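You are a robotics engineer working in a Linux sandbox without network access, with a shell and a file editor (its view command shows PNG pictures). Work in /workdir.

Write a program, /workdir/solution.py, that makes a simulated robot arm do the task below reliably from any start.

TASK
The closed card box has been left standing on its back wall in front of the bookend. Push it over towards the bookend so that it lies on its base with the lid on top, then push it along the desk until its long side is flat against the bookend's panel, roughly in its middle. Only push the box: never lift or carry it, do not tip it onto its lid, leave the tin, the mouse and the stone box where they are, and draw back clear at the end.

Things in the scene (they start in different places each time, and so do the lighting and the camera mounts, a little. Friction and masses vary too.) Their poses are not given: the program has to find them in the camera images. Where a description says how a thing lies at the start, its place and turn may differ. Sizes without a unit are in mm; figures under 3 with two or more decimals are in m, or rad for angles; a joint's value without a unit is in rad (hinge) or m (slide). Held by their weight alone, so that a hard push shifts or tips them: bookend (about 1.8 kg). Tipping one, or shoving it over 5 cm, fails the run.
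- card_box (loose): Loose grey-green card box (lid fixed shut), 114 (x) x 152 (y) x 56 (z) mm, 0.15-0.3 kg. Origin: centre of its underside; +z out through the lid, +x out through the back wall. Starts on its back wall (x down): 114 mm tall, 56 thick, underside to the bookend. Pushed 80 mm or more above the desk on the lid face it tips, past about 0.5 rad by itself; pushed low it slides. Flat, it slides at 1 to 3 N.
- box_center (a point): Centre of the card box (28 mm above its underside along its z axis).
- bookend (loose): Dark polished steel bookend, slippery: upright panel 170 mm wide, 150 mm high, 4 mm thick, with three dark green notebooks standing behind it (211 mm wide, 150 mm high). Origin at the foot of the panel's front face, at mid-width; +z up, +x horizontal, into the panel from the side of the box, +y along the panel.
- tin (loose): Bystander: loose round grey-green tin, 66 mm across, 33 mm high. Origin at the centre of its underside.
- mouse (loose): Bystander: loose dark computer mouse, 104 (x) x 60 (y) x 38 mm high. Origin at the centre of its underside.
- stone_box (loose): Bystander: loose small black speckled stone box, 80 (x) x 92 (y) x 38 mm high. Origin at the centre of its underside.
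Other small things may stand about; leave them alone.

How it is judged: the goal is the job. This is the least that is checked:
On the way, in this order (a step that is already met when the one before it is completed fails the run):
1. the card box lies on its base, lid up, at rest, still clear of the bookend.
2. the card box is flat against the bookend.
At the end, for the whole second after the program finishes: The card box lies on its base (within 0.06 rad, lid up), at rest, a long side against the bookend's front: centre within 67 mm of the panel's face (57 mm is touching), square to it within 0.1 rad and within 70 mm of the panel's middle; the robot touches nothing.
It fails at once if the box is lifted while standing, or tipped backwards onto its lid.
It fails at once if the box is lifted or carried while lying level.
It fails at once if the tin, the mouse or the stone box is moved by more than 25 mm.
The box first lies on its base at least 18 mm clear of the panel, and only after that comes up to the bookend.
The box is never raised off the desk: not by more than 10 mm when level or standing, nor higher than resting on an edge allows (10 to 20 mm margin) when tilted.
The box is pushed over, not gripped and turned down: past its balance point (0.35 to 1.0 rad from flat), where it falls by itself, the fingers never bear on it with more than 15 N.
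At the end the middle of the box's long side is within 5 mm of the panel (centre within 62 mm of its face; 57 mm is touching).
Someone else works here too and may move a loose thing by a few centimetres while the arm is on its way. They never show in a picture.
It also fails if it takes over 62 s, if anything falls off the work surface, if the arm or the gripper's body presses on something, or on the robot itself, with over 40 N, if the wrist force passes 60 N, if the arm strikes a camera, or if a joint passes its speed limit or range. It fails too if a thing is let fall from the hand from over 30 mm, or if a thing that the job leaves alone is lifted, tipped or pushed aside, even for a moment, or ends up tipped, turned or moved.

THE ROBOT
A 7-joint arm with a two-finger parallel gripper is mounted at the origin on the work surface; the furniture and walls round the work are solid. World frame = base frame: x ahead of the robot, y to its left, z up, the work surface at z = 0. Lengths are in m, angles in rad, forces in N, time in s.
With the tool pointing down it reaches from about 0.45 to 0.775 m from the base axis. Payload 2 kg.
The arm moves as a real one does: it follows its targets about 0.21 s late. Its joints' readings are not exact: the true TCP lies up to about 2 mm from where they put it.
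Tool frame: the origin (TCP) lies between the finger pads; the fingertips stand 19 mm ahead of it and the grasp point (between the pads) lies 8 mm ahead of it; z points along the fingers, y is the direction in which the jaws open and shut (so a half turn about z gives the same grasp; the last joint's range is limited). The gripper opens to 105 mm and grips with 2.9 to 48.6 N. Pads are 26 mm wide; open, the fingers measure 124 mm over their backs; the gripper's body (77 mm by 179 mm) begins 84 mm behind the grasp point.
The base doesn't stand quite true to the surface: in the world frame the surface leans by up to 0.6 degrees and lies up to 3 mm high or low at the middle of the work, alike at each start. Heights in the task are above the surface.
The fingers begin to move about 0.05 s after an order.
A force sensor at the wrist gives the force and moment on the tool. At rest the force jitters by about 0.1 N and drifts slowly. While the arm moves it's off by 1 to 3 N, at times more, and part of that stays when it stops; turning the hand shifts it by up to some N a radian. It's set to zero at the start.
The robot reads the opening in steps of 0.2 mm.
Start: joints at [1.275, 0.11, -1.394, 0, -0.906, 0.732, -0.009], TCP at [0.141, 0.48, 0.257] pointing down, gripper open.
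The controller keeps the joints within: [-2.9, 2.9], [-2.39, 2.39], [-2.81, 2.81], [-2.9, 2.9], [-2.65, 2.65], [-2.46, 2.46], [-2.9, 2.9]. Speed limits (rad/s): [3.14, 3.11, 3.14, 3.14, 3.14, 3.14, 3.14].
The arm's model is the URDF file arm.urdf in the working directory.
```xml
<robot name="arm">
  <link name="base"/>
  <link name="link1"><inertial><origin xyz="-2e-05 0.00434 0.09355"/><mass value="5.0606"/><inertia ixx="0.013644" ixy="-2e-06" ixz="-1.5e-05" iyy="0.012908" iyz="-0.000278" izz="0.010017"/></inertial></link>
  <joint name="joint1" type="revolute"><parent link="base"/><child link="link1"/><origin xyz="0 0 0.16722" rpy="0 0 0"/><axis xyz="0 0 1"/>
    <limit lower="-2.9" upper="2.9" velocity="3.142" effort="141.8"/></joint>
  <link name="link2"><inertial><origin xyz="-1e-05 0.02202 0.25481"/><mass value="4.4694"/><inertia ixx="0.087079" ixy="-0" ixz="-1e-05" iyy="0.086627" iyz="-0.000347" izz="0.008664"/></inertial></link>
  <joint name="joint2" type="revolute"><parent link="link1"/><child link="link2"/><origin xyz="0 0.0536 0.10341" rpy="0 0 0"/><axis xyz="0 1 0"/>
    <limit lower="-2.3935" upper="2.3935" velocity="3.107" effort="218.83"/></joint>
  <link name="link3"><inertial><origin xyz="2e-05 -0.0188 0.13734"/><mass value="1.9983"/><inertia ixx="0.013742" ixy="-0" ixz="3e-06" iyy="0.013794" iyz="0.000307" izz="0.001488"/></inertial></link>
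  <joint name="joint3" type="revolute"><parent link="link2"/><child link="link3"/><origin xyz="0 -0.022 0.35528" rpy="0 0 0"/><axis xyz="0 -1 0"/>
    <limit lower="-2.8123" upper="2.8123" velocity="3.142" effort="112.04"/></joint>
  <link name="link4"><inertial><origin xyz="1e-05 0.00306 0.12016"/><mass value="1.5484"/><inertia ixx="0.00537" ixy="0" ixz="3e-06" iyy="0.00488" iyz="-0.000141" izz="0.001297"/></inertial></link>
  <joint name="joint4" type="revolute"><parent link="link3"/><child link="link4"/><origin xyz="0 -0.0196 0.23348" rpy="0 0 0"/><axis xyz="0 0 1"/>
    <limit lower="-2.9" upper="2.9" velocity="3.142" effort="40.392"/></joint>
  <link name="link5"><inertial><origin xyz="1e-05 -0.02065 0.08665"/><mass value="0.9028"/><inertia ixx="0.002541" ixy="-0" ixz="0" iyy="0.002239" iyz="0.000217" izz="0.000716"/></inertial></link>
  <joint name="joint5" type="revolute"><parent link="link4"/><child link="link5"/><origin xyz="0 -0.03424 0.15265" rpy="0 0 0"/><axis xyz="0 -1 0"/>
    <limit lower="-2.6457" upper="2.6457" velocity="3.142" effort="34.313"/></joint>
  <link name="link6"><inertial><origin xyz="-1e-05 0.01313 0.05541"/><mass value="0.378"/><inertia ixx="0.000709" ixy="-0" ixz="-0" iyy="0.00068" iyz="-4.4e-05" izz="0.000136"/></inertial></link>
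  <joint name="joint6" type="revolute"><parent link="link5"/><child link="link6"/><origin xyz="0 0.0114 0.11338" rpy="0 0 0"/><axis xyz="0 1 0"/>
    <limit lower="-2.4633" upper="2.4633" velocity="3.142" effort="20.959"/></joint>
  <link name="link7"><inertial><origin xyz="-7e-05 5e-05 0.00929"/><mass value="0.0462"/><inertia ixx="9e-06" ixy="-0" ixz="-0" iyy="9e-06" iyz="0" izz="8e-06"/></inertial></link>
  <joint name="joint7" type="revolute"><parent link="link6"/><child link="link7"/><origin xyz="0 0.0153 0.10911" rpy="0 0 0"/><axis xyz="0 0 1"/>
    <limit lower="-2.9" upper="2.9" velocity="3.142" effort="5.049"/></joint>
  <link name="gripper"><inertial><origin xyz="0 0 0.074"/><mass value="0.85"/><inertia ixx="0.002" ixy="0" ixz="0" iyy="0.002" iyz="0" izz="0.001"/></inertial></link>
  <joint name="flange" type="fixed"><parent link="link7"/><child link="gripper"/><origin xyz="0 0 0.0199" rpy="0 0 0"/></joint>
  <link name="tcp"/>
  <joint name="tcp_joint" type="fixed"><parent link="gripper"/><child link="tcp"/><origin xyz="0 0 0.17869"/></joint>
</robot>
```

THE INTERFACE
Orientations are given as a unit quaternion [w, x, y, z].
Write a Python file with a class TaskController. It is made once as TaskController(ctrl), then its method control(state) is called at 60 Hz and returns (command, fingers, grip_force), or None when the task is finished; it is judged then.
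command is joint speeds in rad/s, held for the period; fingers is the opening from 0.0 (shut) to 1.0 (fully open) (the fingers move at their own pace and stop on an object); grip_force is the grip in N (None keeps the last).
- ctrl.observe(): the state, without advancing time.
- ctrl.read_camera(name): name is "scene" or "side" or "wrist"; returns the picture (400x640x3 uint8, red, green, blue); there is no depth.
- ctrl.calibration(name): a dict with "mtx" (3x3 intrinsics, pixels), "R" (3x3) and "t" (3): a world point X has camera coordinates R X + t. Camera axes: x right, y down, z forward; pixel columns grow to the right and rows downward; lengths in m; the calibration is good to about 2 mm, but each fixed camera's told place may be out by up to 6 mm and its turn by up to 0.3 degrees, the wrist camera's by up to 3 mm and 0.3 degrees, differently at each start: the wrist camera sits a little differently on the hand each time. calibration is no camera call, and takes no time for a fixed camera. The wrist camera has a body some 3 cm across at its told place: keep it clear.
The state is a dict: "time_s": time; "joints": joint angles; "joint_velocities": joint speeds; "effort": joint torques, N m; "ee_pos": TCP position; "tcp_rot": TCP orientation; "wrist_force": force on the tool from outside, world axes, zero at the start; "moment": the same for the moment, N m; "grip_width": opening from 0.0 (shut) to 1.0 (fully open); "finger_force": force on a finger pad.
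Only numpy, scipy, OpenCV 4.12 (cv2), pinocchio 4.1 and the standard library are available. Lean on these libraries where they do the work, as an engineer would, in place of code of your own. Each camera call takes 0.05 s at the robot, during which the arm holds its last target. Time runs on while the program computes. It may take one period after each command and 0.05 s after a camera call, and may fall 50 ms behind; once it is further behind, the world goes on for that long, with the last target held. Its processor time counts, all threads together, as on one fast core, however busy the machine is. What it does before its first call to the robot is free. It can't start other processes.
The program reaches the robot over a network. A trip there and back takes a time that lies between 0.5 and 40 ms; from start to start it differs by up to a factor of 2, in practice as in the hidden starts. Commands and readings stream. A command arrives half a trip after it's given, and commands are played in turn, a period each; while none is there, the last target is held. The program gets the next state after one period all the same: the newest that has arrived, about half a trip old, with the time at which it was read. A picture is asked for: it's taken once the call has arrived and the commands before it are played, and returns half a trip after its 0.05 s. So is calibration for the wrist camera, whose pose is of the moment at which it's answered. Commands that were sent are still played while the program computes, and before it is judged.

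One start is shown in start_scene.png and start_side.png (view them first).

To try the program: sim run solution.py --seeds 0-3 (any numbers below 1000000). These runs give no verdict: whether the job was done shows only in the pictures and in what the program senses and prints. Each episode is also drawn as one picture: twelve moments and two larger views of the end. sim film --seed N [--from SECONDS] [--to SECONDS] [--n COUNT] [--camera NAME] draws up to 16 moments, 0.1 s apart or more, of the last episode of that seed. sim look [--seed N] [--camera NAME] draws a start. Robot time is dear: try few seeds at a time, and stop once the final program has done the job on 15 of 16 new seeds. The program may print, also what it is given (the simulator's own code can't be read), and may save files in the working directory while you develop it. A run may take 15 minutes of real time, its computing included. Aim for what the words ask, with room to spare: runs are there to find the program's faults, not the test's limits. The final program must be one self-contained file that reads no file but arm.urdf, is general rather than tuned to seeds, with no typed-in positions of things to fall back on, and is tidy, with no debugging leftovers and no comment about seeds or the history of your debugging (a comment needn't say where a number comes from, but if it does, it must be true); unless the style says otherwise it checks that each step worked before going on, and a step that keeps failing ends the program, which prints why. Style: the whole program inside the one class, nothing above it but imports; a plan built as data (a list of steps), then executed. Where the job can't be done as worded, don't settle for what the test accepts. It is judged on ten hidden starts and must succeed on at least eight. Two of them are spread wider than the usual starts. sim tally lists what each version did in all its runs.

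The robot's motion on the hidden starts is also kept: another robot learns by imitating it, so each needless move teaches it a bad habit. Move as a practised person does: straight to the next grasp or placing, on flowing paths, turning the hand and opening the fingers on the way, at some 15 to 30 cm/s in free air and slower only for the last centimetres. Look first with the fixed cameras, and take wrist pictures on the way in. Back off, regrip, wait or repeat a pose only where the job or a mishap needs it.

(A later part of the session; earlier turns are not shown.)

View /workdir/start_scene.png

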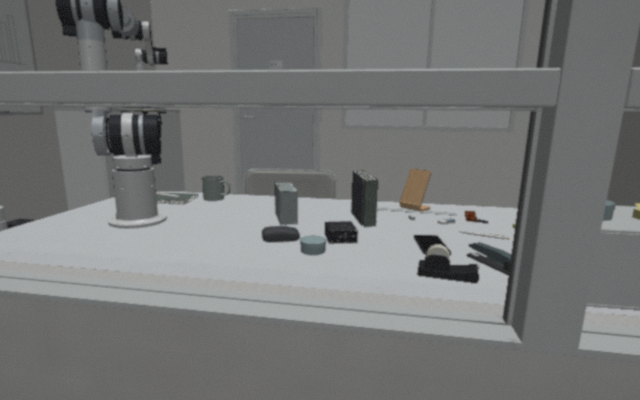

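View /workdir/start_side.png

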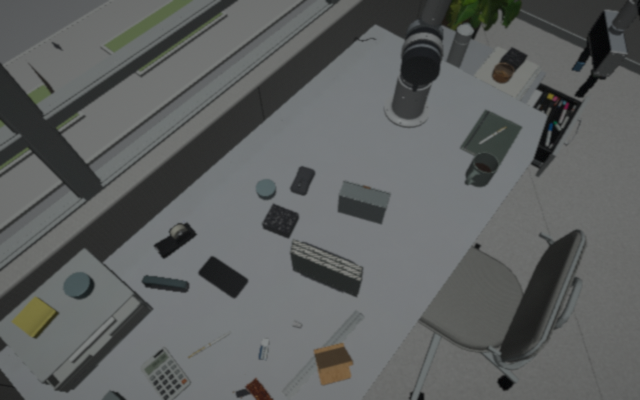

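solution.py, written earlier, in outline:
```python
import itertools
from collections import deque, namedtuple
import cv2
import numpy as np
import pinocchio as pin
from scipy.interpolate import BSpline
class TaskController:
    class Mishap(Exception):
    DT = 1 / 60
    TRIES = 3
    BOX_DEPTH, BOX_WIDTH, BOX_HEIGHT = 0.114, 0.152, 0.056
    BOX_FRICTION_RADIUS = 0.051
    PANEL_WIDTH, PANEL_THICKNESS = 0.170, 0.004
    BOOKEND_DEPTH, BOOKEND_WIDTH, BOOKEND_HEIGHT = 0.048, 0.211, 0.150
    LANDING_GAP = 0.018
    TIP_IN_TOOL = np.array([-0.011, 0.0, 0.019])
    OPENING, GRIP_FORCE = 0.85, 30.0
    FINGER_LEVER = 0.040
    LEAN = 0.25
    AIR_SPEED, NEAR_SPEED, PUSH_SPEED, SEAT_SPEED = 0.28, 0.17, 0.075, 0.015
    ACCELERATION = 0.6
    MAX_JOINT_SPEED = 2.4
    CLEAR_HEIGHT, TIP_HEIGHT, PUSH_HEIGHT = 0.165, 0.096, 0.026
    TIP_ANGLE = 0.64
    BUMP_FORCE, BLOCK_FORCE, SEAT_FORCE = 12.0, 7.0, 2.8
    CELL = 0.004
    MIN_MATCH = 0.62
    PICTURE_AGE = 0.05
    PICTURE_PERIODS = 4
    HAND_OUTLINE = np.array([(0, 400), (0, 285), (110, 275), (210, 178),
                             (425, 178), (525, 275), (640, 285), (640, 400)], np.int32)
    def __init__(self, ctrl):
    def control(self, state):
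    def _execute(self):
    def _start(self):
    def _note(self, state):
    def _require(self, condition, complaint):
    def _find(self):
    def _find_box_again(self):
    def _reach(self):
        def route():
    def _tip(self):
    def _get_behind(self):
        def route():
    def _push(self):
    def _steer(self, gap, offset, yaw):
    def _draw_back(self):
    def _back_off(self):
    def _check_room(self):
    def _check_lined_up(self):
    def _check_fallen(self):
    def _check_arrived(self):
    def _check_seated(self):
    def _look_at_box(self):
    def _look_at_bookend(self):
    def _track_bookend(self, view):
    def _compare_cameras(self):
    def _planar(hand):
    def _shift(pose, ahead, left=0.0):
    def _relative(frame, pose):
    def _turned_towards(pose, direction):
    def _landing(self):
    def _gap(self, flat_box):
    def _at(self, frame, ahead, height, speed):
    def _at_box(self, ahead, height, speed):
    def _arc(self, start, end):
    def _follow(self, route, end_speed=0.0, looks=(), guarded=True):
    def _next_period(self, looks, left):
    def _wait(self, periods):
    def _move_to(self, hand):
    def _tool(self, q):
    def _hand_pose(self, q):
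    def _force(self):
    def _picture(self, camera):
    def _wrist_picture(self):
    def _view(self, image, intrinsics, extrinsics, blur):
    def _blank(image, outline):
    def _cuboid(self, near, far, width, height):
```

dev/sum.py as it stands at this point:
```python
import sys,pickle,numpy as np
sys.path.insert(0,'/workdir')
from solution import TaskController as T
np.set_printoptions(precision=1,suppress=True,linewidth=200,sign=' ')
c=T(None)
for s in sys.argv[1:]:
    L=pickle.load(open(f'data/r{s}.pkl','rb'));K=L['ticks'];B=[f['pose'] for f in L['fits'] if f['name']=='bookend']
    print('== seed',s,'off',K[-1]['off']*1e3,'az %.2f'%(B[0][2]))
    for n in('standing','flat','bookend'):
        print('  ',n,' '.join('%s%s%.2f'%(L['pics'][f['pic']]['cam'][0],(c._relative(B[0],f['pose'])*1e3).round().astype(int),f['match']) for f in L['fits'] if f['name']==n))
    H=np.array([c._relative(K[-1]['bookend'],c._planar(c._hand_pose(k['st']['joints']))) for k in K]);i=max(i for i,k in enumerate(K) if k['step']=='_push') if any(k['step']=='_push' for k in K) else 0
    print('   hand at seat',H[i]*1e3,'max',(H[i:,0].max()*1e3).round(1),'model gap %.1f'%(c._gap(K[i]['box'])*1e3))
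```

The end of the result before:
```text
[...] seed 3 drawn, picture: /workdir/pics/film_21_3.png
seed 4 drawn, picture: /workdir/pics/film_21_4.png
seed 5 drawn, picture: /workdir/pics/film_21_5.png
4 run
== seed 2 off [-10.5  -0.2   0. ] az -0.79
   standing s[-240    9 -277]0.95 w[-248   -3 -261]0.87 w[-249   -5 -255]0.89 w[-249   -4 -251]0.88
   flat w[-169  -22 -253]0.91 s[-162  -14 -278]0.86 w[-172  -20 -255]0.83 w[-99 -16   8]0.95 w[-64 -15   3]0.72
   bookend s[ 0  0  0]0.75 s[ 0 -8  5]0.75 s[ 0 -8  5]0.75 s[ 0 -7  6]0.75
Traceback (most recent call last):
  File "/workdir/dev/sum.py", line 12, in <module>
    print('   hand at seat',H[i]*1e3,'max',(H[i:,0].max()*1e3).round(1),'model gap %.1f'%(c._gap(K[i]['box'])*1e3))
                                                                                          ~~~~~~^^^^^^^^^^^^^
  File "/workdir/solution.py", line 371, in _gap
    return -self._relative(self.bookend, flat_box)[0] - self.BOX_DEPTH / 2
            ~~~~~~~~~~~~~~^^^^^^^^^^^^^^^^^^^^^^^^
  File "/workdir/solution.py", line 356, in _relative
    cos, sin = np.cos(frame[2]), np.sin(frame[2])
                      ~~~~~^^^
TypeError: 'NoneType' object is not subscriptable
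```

```bash
cd /workdir; sed -i "s/'model gap %.1f'%(c._gap(K\[i\]\['box'\])\*1e3)/'model gap %.1f'%(-57-c._relative(K[i]['bookend'],K[i]['box'])[0]*1e3)/" dev/sum.py; python3 dev/sum.py 2 3 4 5; python3 dev/show.py 4 >/dev/null; cp pics/show.png pics/show4.png;  python3 dev/show.py 3 >/dev/null
```

View /workdir/pics/show4.png

View /workdir/pics/plot.png

```text
== seed 2 off [-10.5  -0.2   0. ] az -0.79
   standing s[-240    9 -277]0.95 w[-248   -3 -261]0.87 w[-249   -5 -255]0.89 w[-249   -4 -251]0.88
   flat w[-169  -22 -253]0.91 s[-162  -14 -278]0.86 w[-172  -20 -255]0.83 w[-99 -16   8]0.95 w[-64 -15   3]0.72
   bookend s[ 0  0  0]0.75 s[ 0 -8  5]0.75 s[ 0 -8  5]0.75 s[ 0 -7  6]0.75
   hand at seat [-109.2   -2.    -0.3] max -109.1 model gap -11.9
== seed 3 off [-4.1  3.5  0. ] az -0.47
   standing s[-256   -3 -209]0.88 w[-261   -5 -182]0.84 w[-262   -8 -189]0.94 w[-261   -3 -195]0.90
   flat w[-182  -21 -193]0.89 s[-177  -22 -200]0.90 w[-185  -20 -194]0.86 w[-96  -5   7]0.91 w[-60   1   0]0.93
   bookend s[ 0  0  0]0.82 s[ 0  0  0]0.83 s[ 0  0  3]0.82 s[ 0  1  2]0.82
   hand at seat [-110.9   -1.7    0.8] max -110.8 model gap -11.9
== seed 4 off [ 1.3  7.   0. ] az -0.80
   standing s[-241  -10 -202]0.91 w[-246    0 -174]0.83 w[-247   -4 -178]0.90 w[-247   -7 -176]0.90 w[-100   -7  -61]0.43 w[-100   -7  -59]0.43 w[-91  -7 142]0.33
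   flat w[-167  -20 -182]0.91 s[-162  -26 -189]0.92 w[-170  -19 -188]0.83 w[-97   0  12]0.91 w[-62   9   5]0.54 w[-59   9  10]0.95 s[-55   4   3]0.62 w[-61   9 -38]0.64 w[-62   9   4]0.54 w[-60   9  -9]0.86 s[-55   4   1]0.63 w[-65  10  14]0.56 w[-59   9   4]0.80 s[-55   4   4]0.63 w[-65   9   7]0.85 w[-62   9   5]0.54
   bookend s[ 0  0  0]0.80 s[ 0 -1  0]0.79 s[ 0  1  0]0.78 s[ 0  0  2]0.76 s[ 0 -1  2]0.75 s[ 0 -1  2]0.79 s[ 0 -1  1]0.77 s[ 0 -1  2]0.78 s[ 0 -1  1]0.77 s[ 0 -1  2]0.78 s[ 0  0 -1]0.78 s[ 0 -1  0]0.78
   hand at seat [-112.8    4.1    0.7] max -112.5 model gap -3.8
== seed 5 off [ 2.2  0.8 -0. ] az -0.67
   standing s[-258   -7 -274]0.91 w[-257   -3 -260]0.94 w[-258   -7 -257]0.90 w[-256   -4 -266]0.91
   flat w[-177  -29 -264]0.90 s[-178  -31 -263]0.88 w[-174  -29 -264]0.99 w[-91 -10  34]0.94 w[-54   0   1]0.94
   bookend s[ 0  0  0]0.80 s[ 0 -1  1]0.79 s[ 0 -2 -2]0.68 s[ 0 -6  2]0.79
   hand at seat [-114.3    5.5   -0.8] max -114.2 model gap -7.3
```

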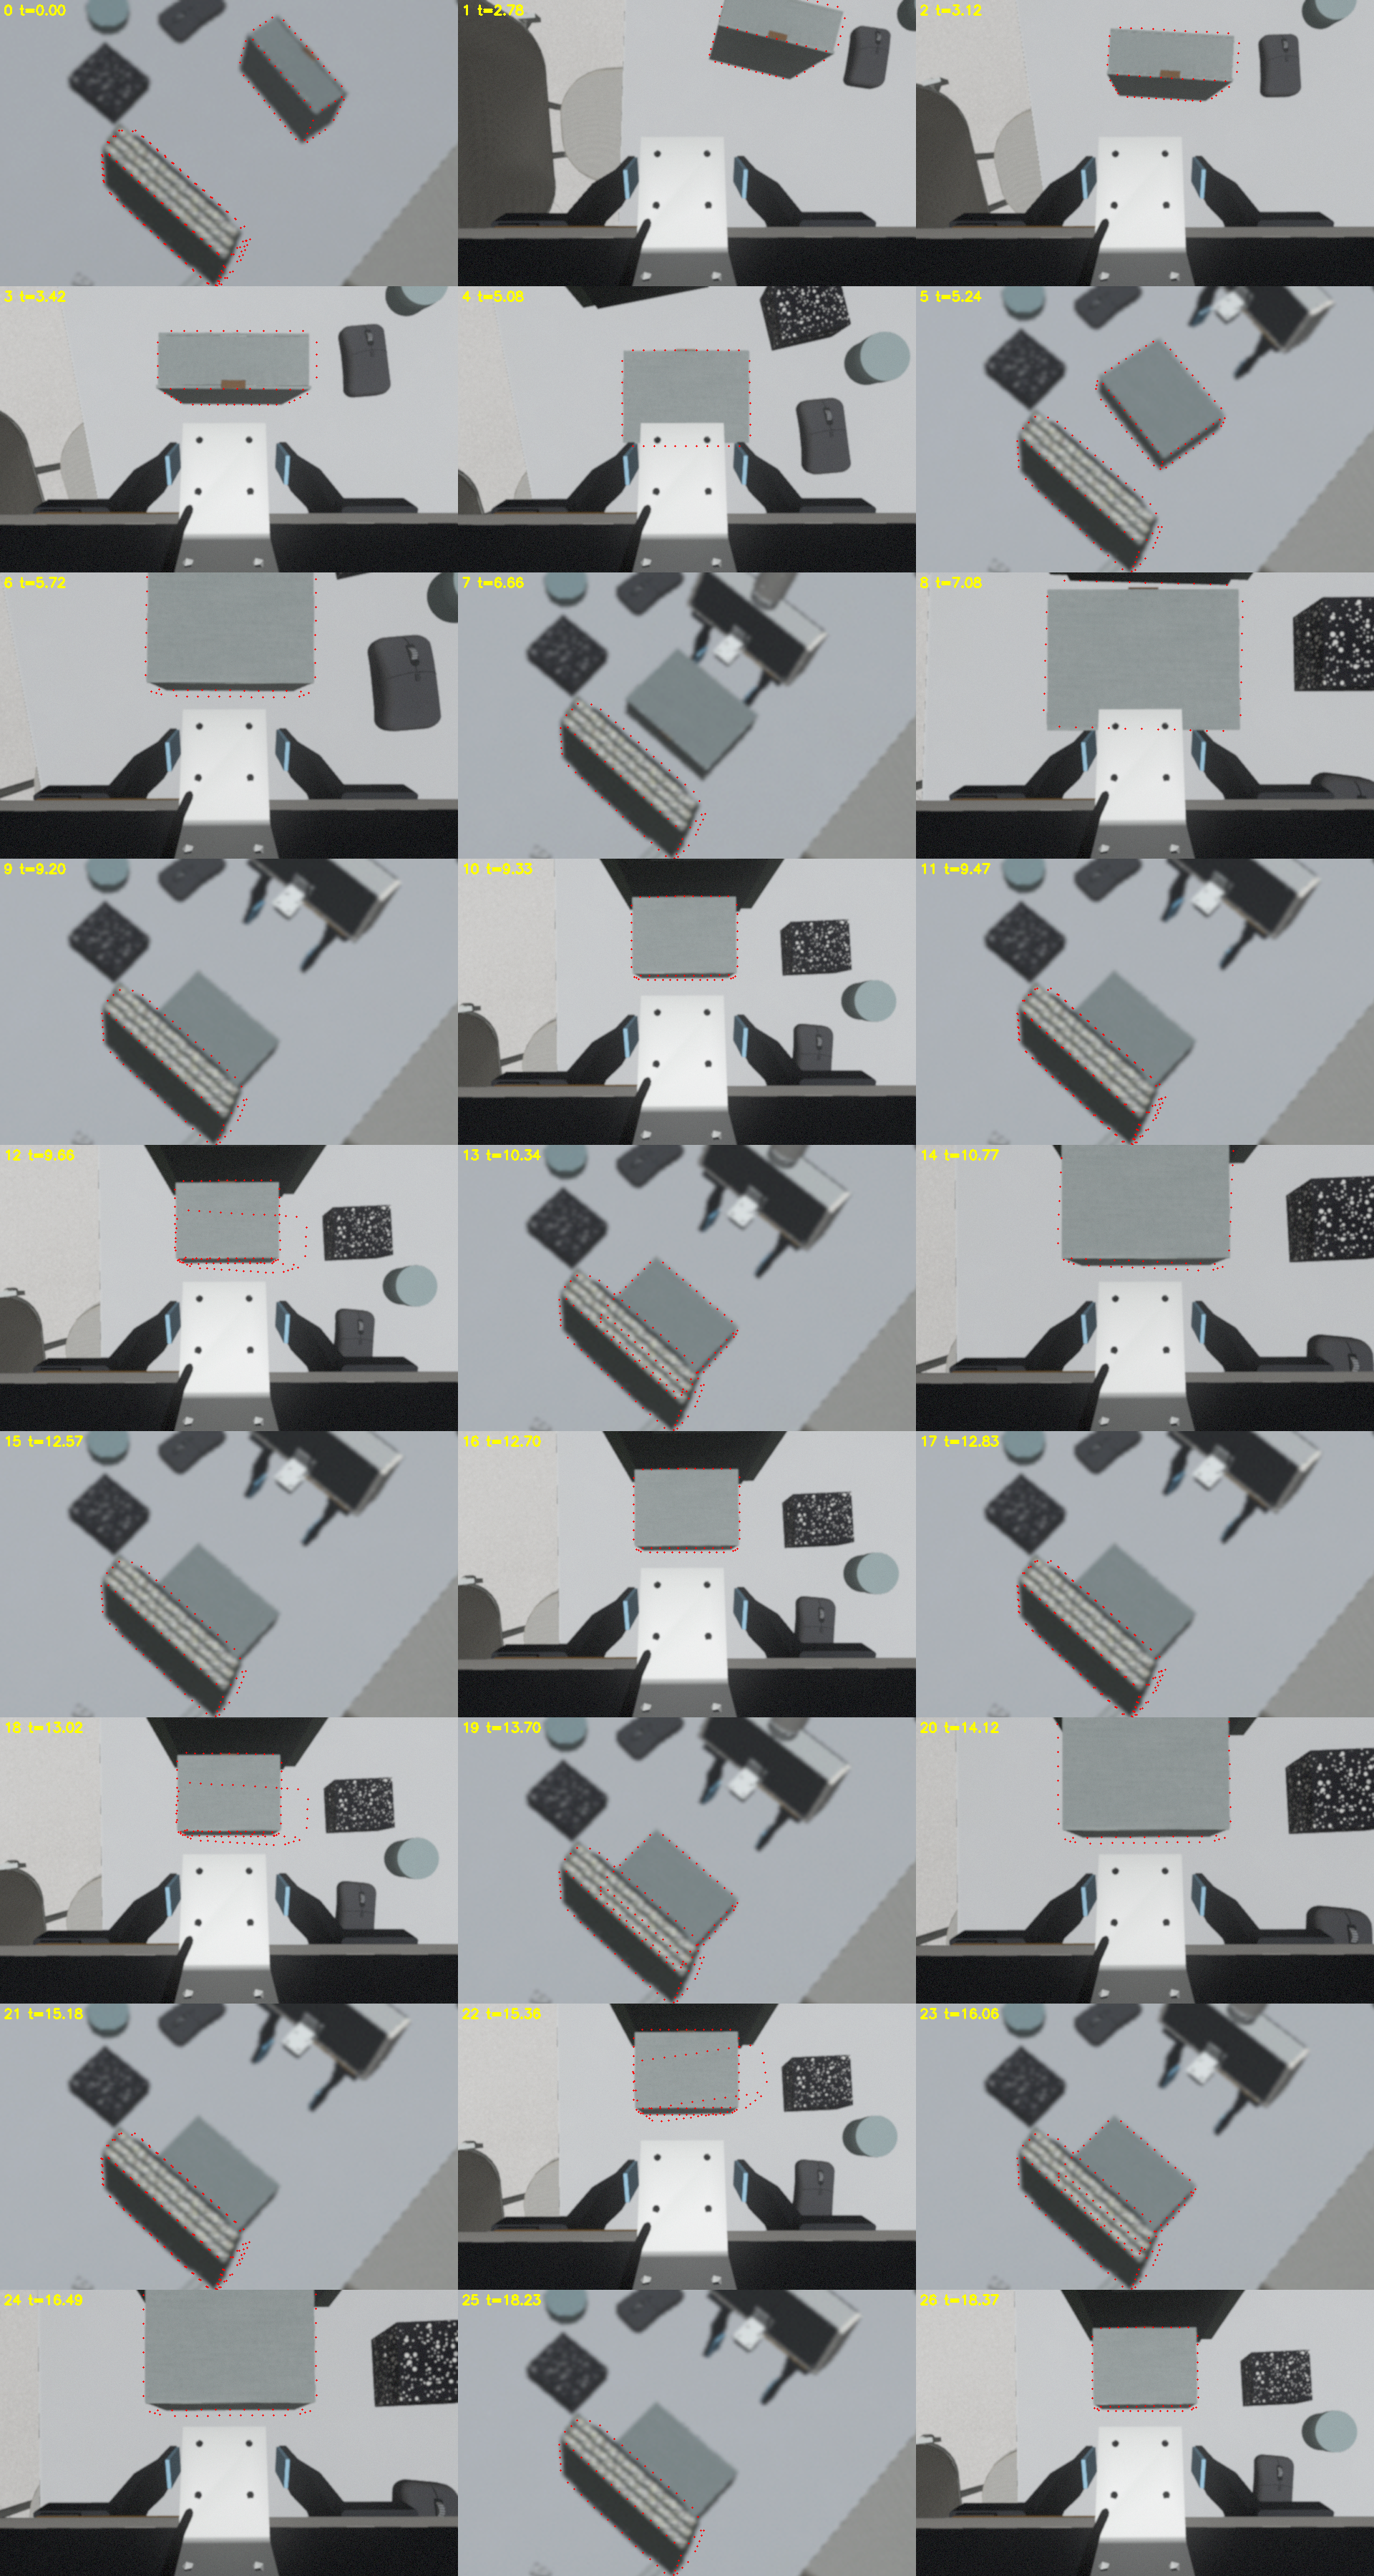

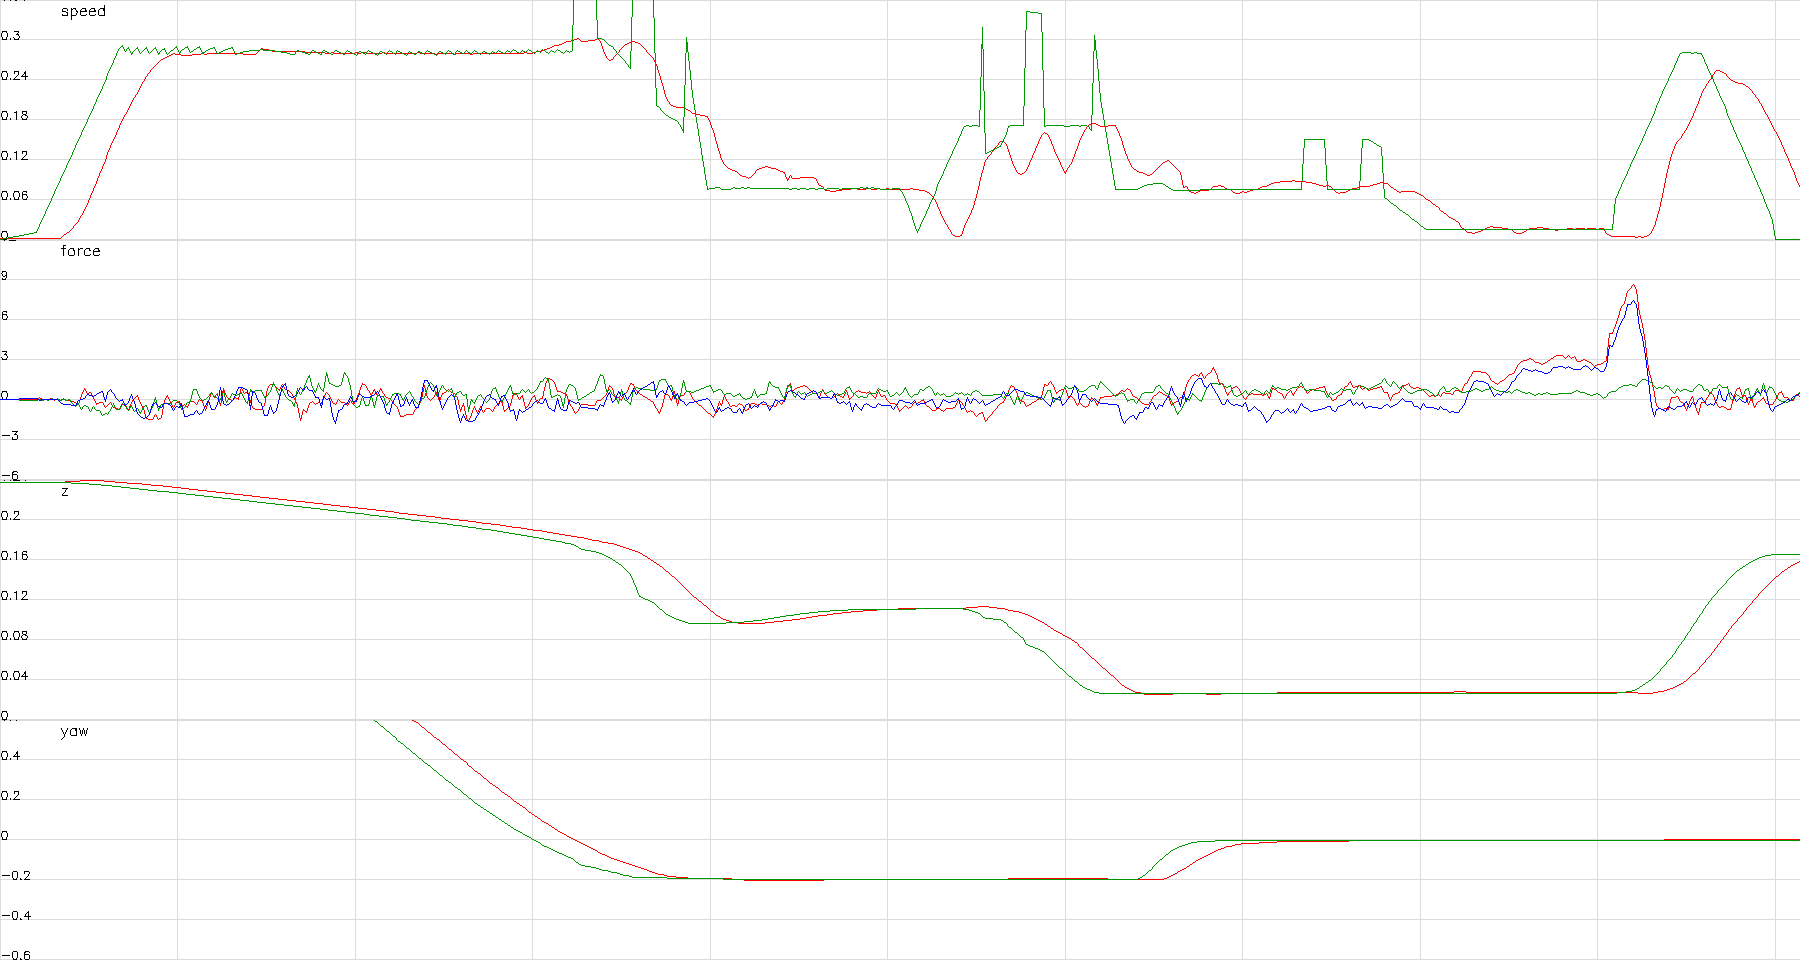

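```bash
cd /workdir; cat > dev/zoom.py <<'E'
import pickle,cv2,numpy as np
L=pickle.load(open('data/r4.pkl','rb'));M=pickle.load(open('data/r5.pkl','rb'))
def z(p,x,y): return cv2.convertScaleAbs(cv2.resize(p['img'][y:y+150,x:x+300,::-1],None,fx=3,fy=3,interpolation=cv2.INTER_CUBIC),alpha=1.5)
cv2.imwrite('pics/z.png',np.vstack([np.hstack([z(L['pics'][3],180,40),z(L['pics'][6],180,40)]),np.hstack([z(L['pics'][10],180,30),z(L['pics'][1],300,0)])]))
E
python3 dev/zoom.py
cat > dev/dims.py <<'E'
import sys,pickle,numpy as np,cv2
from scipy.optimize import least_squares
sys.path.insert(0,'/workdir')
from solution import TaskController as T
np.set_printoptions(precision=1,suppress=True,linewidth=200)
c=T(None)
# offset (mm, outwards, level) of each level model edge in each picture
for name,cam in (('flat','wrist'),('standing','wrist'),('flat','side'),('standing','side'),('bookend','side')):
  print(name,cam);m=c.models[name]
  for s in (2,3,4,5):
    L=pickle.load(open(f'data/r{s}.pkl','rb'))
    for f in [f for f in L['fits'] if f['name']==name and L['pics'][f['pic']]['cam']==cam][:(5 if cam=='wrist' else 1)]:
        p=L['pics'][f['pic']];v=T.View(cv2.GaussianBlur(p['img'].astype('f4'),(0,0),.8),p['P'],p['eye'])
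        if cam=='wrist': c._blank(v.image,c.HAND_OUTLINE)
        fc=c._facing(v,m,f['pose']);out=[]
        for top in(1,0):
            for ax,sg in((0,-1),(0,1),(1,-1),(1,1)):
                k=fc&(m.tangents[:,1-ax]==1)&((m.points[:,2]>0)==top)&(m.normals[:,0,ax]==sg)
                if not k.any(): out.append(np.nan);continue
                d=np.zeros(3);d[ax]=sg*.001;u=c._project(v,m.points[k],f['pose']);n=c._project(v,m.points[k]+d,f['pose'])-u
                t=c._project(v,m.points[k]+.001*m.tangents[k],f['pose'])-u;t/=np.linalg.norm(t,axis=1,keepdims=True);n-=(n*t).sum(1,keepdims=True)*t;sc=np.linalg.norm(n,axis=1)
                e,st,sh=c._nearest_edges(v,u,n/sc[:,None],8*sc.mean())
                out.append(np.median((e/sc)[sh]) if sh.sum()>1 else np.nan)
        o=np.array(out);print(s,f['pic'],'eye z %.3f'%p['eye'][2],'top n,f,r,l',o[:4],'bottom',o[4:],'dD %.1f dW %.1f'%(o[0]+o[1],o[2]+o[3]))
E
python3 dev/dims.py
```

View /workdir/pics/z.png

```text
flat wrist
2 4 eye z 0.299 top n,f,r,l [ nan -0.2 -0.8 -1.1] bottom [nan nan nan nan] dD nan dW -2.0
2 6 eye z 0.238 top n,f,r,l [ nan  nan -1.4 -1.2] bottom [nan nan nan nan] dD nan dW -2.7
2 8 eye z 0.213 top n,f,r,l [ nan  nan -1.3 -1.1] bottom [nan nan nan nan] dD nan dW -2.5
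2 10 eye z 0.347 top n,f,r,l [ 4.  -0.3 -0.9 -0.9] bottom [nan nan nan nan] dD 3.7 dW -1.8
3 4 eye z 0.299 top n,f,r,l [ nan -0.2 -0.  -0.1] bottom [nan nan nan nan] dD nan dW -0.1
3 6 eye z 0.238 top n,f,r,l [ nan  nan -0.8 -0.6] bottom [nan nan nan nan] dD nan dW -1.4
3 8 eye z 0.213 top n,f,r,l [ nan  nan -0.1 -0.2] bottom [nan nan nan nan] dD nan dW -0.3
3 10 eye z 0.347 top n,f,r,l [ 4.8 -1.4 -0.1 -0.2] bottom [-1.2  nan  nan  nan] dD 3.4 dW -0.3
4 4 eye z 0.298 top n,f,r,l [ nan -0.1 -1.  -1.1] bottom [nan nan nan nan] dD nan dW -2.1
4 6 eye z 0.238 top n,f,r,l [ nan  nan -1.5 -1. ] bottom [nan nan nan nan] dD nan dW -2.5
4 8 eye z 0.213 top n,f,r,l [ nan -0.1 -1.9 -1.4] bottom [nan nan nan nan] dD nan dW -3.2
4 10 eye z 0.348 top n,f,r,l [ 3.5 -0.2 -1.4 -1.1] bottom [nan nan nan nan] dD 3.4 dW -2.5
4 12 eye z 0.351 top n,f,r,l [ 6.2 -2.4 -1.1 -1. ] bottom [-1.1  nan  nan  nan] dD 3.8 dW -2.1
5 4 eye z 0.299 top n,f,r,l [ nan -0.3 -0.6 -0.9] bottom [nan nan nan nan] dD nan dW -1.5
5 6 eye z 0.238 top n,f,r,l [ 4.1  nan -0.7 -0.7] bottom [nan nan nan nan] dD nan dW -1.4
5 8 eye z 0.213 top n,f,r,l [ nan  nan -0.9 -0.9] bottom [nan nan nan nan] dD nan dW -1.8
5 10 eye z 0.347 top n,f,r,l [ 5.9 -2.  -1.  -0.9] bottom [-1.5  nan  nan  nan] dD 3.9 dW -1.9
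standing wrist
2 1 eye z 0.368 top n,f,r,l [-0.  -2.2  1.3  3.1] bottom [-1.9  nan  nan -1.5] dD -2.2 dW 4.4
2 2 eye z 0.352 top n,f,r,l [-0.2 -1.9 -5.9 -0.7] bottom [-1.6  nan  nan  nan] dD -2.1 dW -6.6
2 3 eye z 0.308 top n,f,r,l [-0.2 -2.2 -7.8 -0.1] bottom [nan nan nan nan] dD -2.4 dW -7.9
3 1 eye z 0.368 top n,f,r,l [-0.4 -0.9 -2.4  0.7] bottom [-1.1  nan  nan -0.8] dD -1.3 dW -1.6
3 2 eye z 0.352 top n,f,r,l [-0.1 -1.3 -4.3 -0.6] bottom [-1. nan nan nan] dD -1.4 dW -4.9
3 3 eye z 0.309 top n,f,r,l [-0.2 -1.7 -0.7 -5.4] bottom [nan nan nan nan] dD -1.9 dW -6.1
4 1 eye z 0.369 top n,f,r,l [ 0.8  nan -4.2 -1. ] bottom [-1.3  nan  nan  nan] dD nan dW -5.2
4 2 eye z 0.352 top n,f,r,l [-0.  -2.2 -5.7 -1. ] bottom [-1.3  nan  nan  nan] dD -2.2 dW -6.8
4 3 eye z 0.308 top n,f,r,l [-0.1 -1.8 -7.  -0.4] bottom [-0.6  nan  nan  nan] dD -1.9 dW -7.3
4 12 eye z 0.351 top n,f,r,l [ 1.9  0.9 -2.5  0.4] bottom [nan nan nan nan] dD 2.9 dW -2.1
4 18 eye z 0.351 top n,f,r,l [ 2.8 -0.7  2.6  0.2] bottom [nan nan nan nan] dD 2.1 dW 2.9
5 1 eye z 0.370 top n,f,r,l [ 0.1 -2.1 -0.3  2. ] bottom [-2.1  nan  nan -3.3] dD -2.0 dW 1.7
5 2 eye z 0.354 top n,f,r,l [-0.1 -1.8 -5.2 -0.4] bottom [-1.6  nan  nan  nan] dD -1.9 dW -5.6
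5 3 eye z 0.309 top n,f,r,l [-0.1 -1.6 -0.4 -5.6] bottom [-1. nan nan nan] dD -1.8 dW -6.0
flat side
2 5 eye z 1.233 top n,f,r,l [-2.6  0.  -1.   0.9] bottom [ nan -3.9  nan -1.8] dD -2.6 dW -0.1
3 5 eye z 1.230 top n,f,r,l [-2.5  0.6 -0.7 -0.1] bottom [ nan -4.1  nan -1.6] dD -1.9 dW -0.8
4 5 eye z 1.240 top n,f,r,l [-2.3  0.4 -0.6  0.1] bottom [ nan -3.8  nan -1.5] dD -1.9 dW -0.5
5 5 eye z 1.223 top n,f,r,l [-1.8  0.2 -0.5  0.5] bottom [ nan -4.5  nan -2.1] dD -1.6 dW -0.0
standing side
2 0 eye z 1.233 top n,f,r,l [-0.7  1.  -2.8  0. ] bottom [ nan -3.1  nan -3.9] dD 0.3 dW -2.7
3 0 eye z 1.230 top n,f,r,l [-0.3  1.1 -0.8  2. ] bottom [ nan -3.2  nan -4.4] dD 0.8 dW 1.2
4 0 eye z 1.240 top n,f,r,l [-0.3  1.6 -1.8 -0.6] bottom [ nan -2.8  nan -2.9] dD 1.3 dW -2.4
5 0 eye z 1.223 top n,f,r,l [ 0.1  1.7 -1.5  0.1] bottom [ nan -3.2  nan -3.4] dD 1.8 dW -1.5
bookend side
2 0 eye z 1.233 top n,f,r,l [-2.  -0.3  5.5 -5. ] bottom [ nan -0.8  nan -9.3] dD -2.3 dW 0.5
3 0 eye z 1.230 top n,f,r,l [-1.8 -0.8  3.9 -1.2] bottom [ nan -0.1  nan -2.9] dD -2.6 dW 2.7
4 0 eye z 1.240 top n,f,r,l [-2.3 -0.2  1.5 -1.3] bottom [ nan -0.2  nan -4.5] dD -2.4 dW 0.2
5 0 eye z 1.223 top n,f,r,l [-1.9 -0.2  5.3 -1.6] bottom [ nan -0.5  nan -4.4] dD -2.2 dW 3.6
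```

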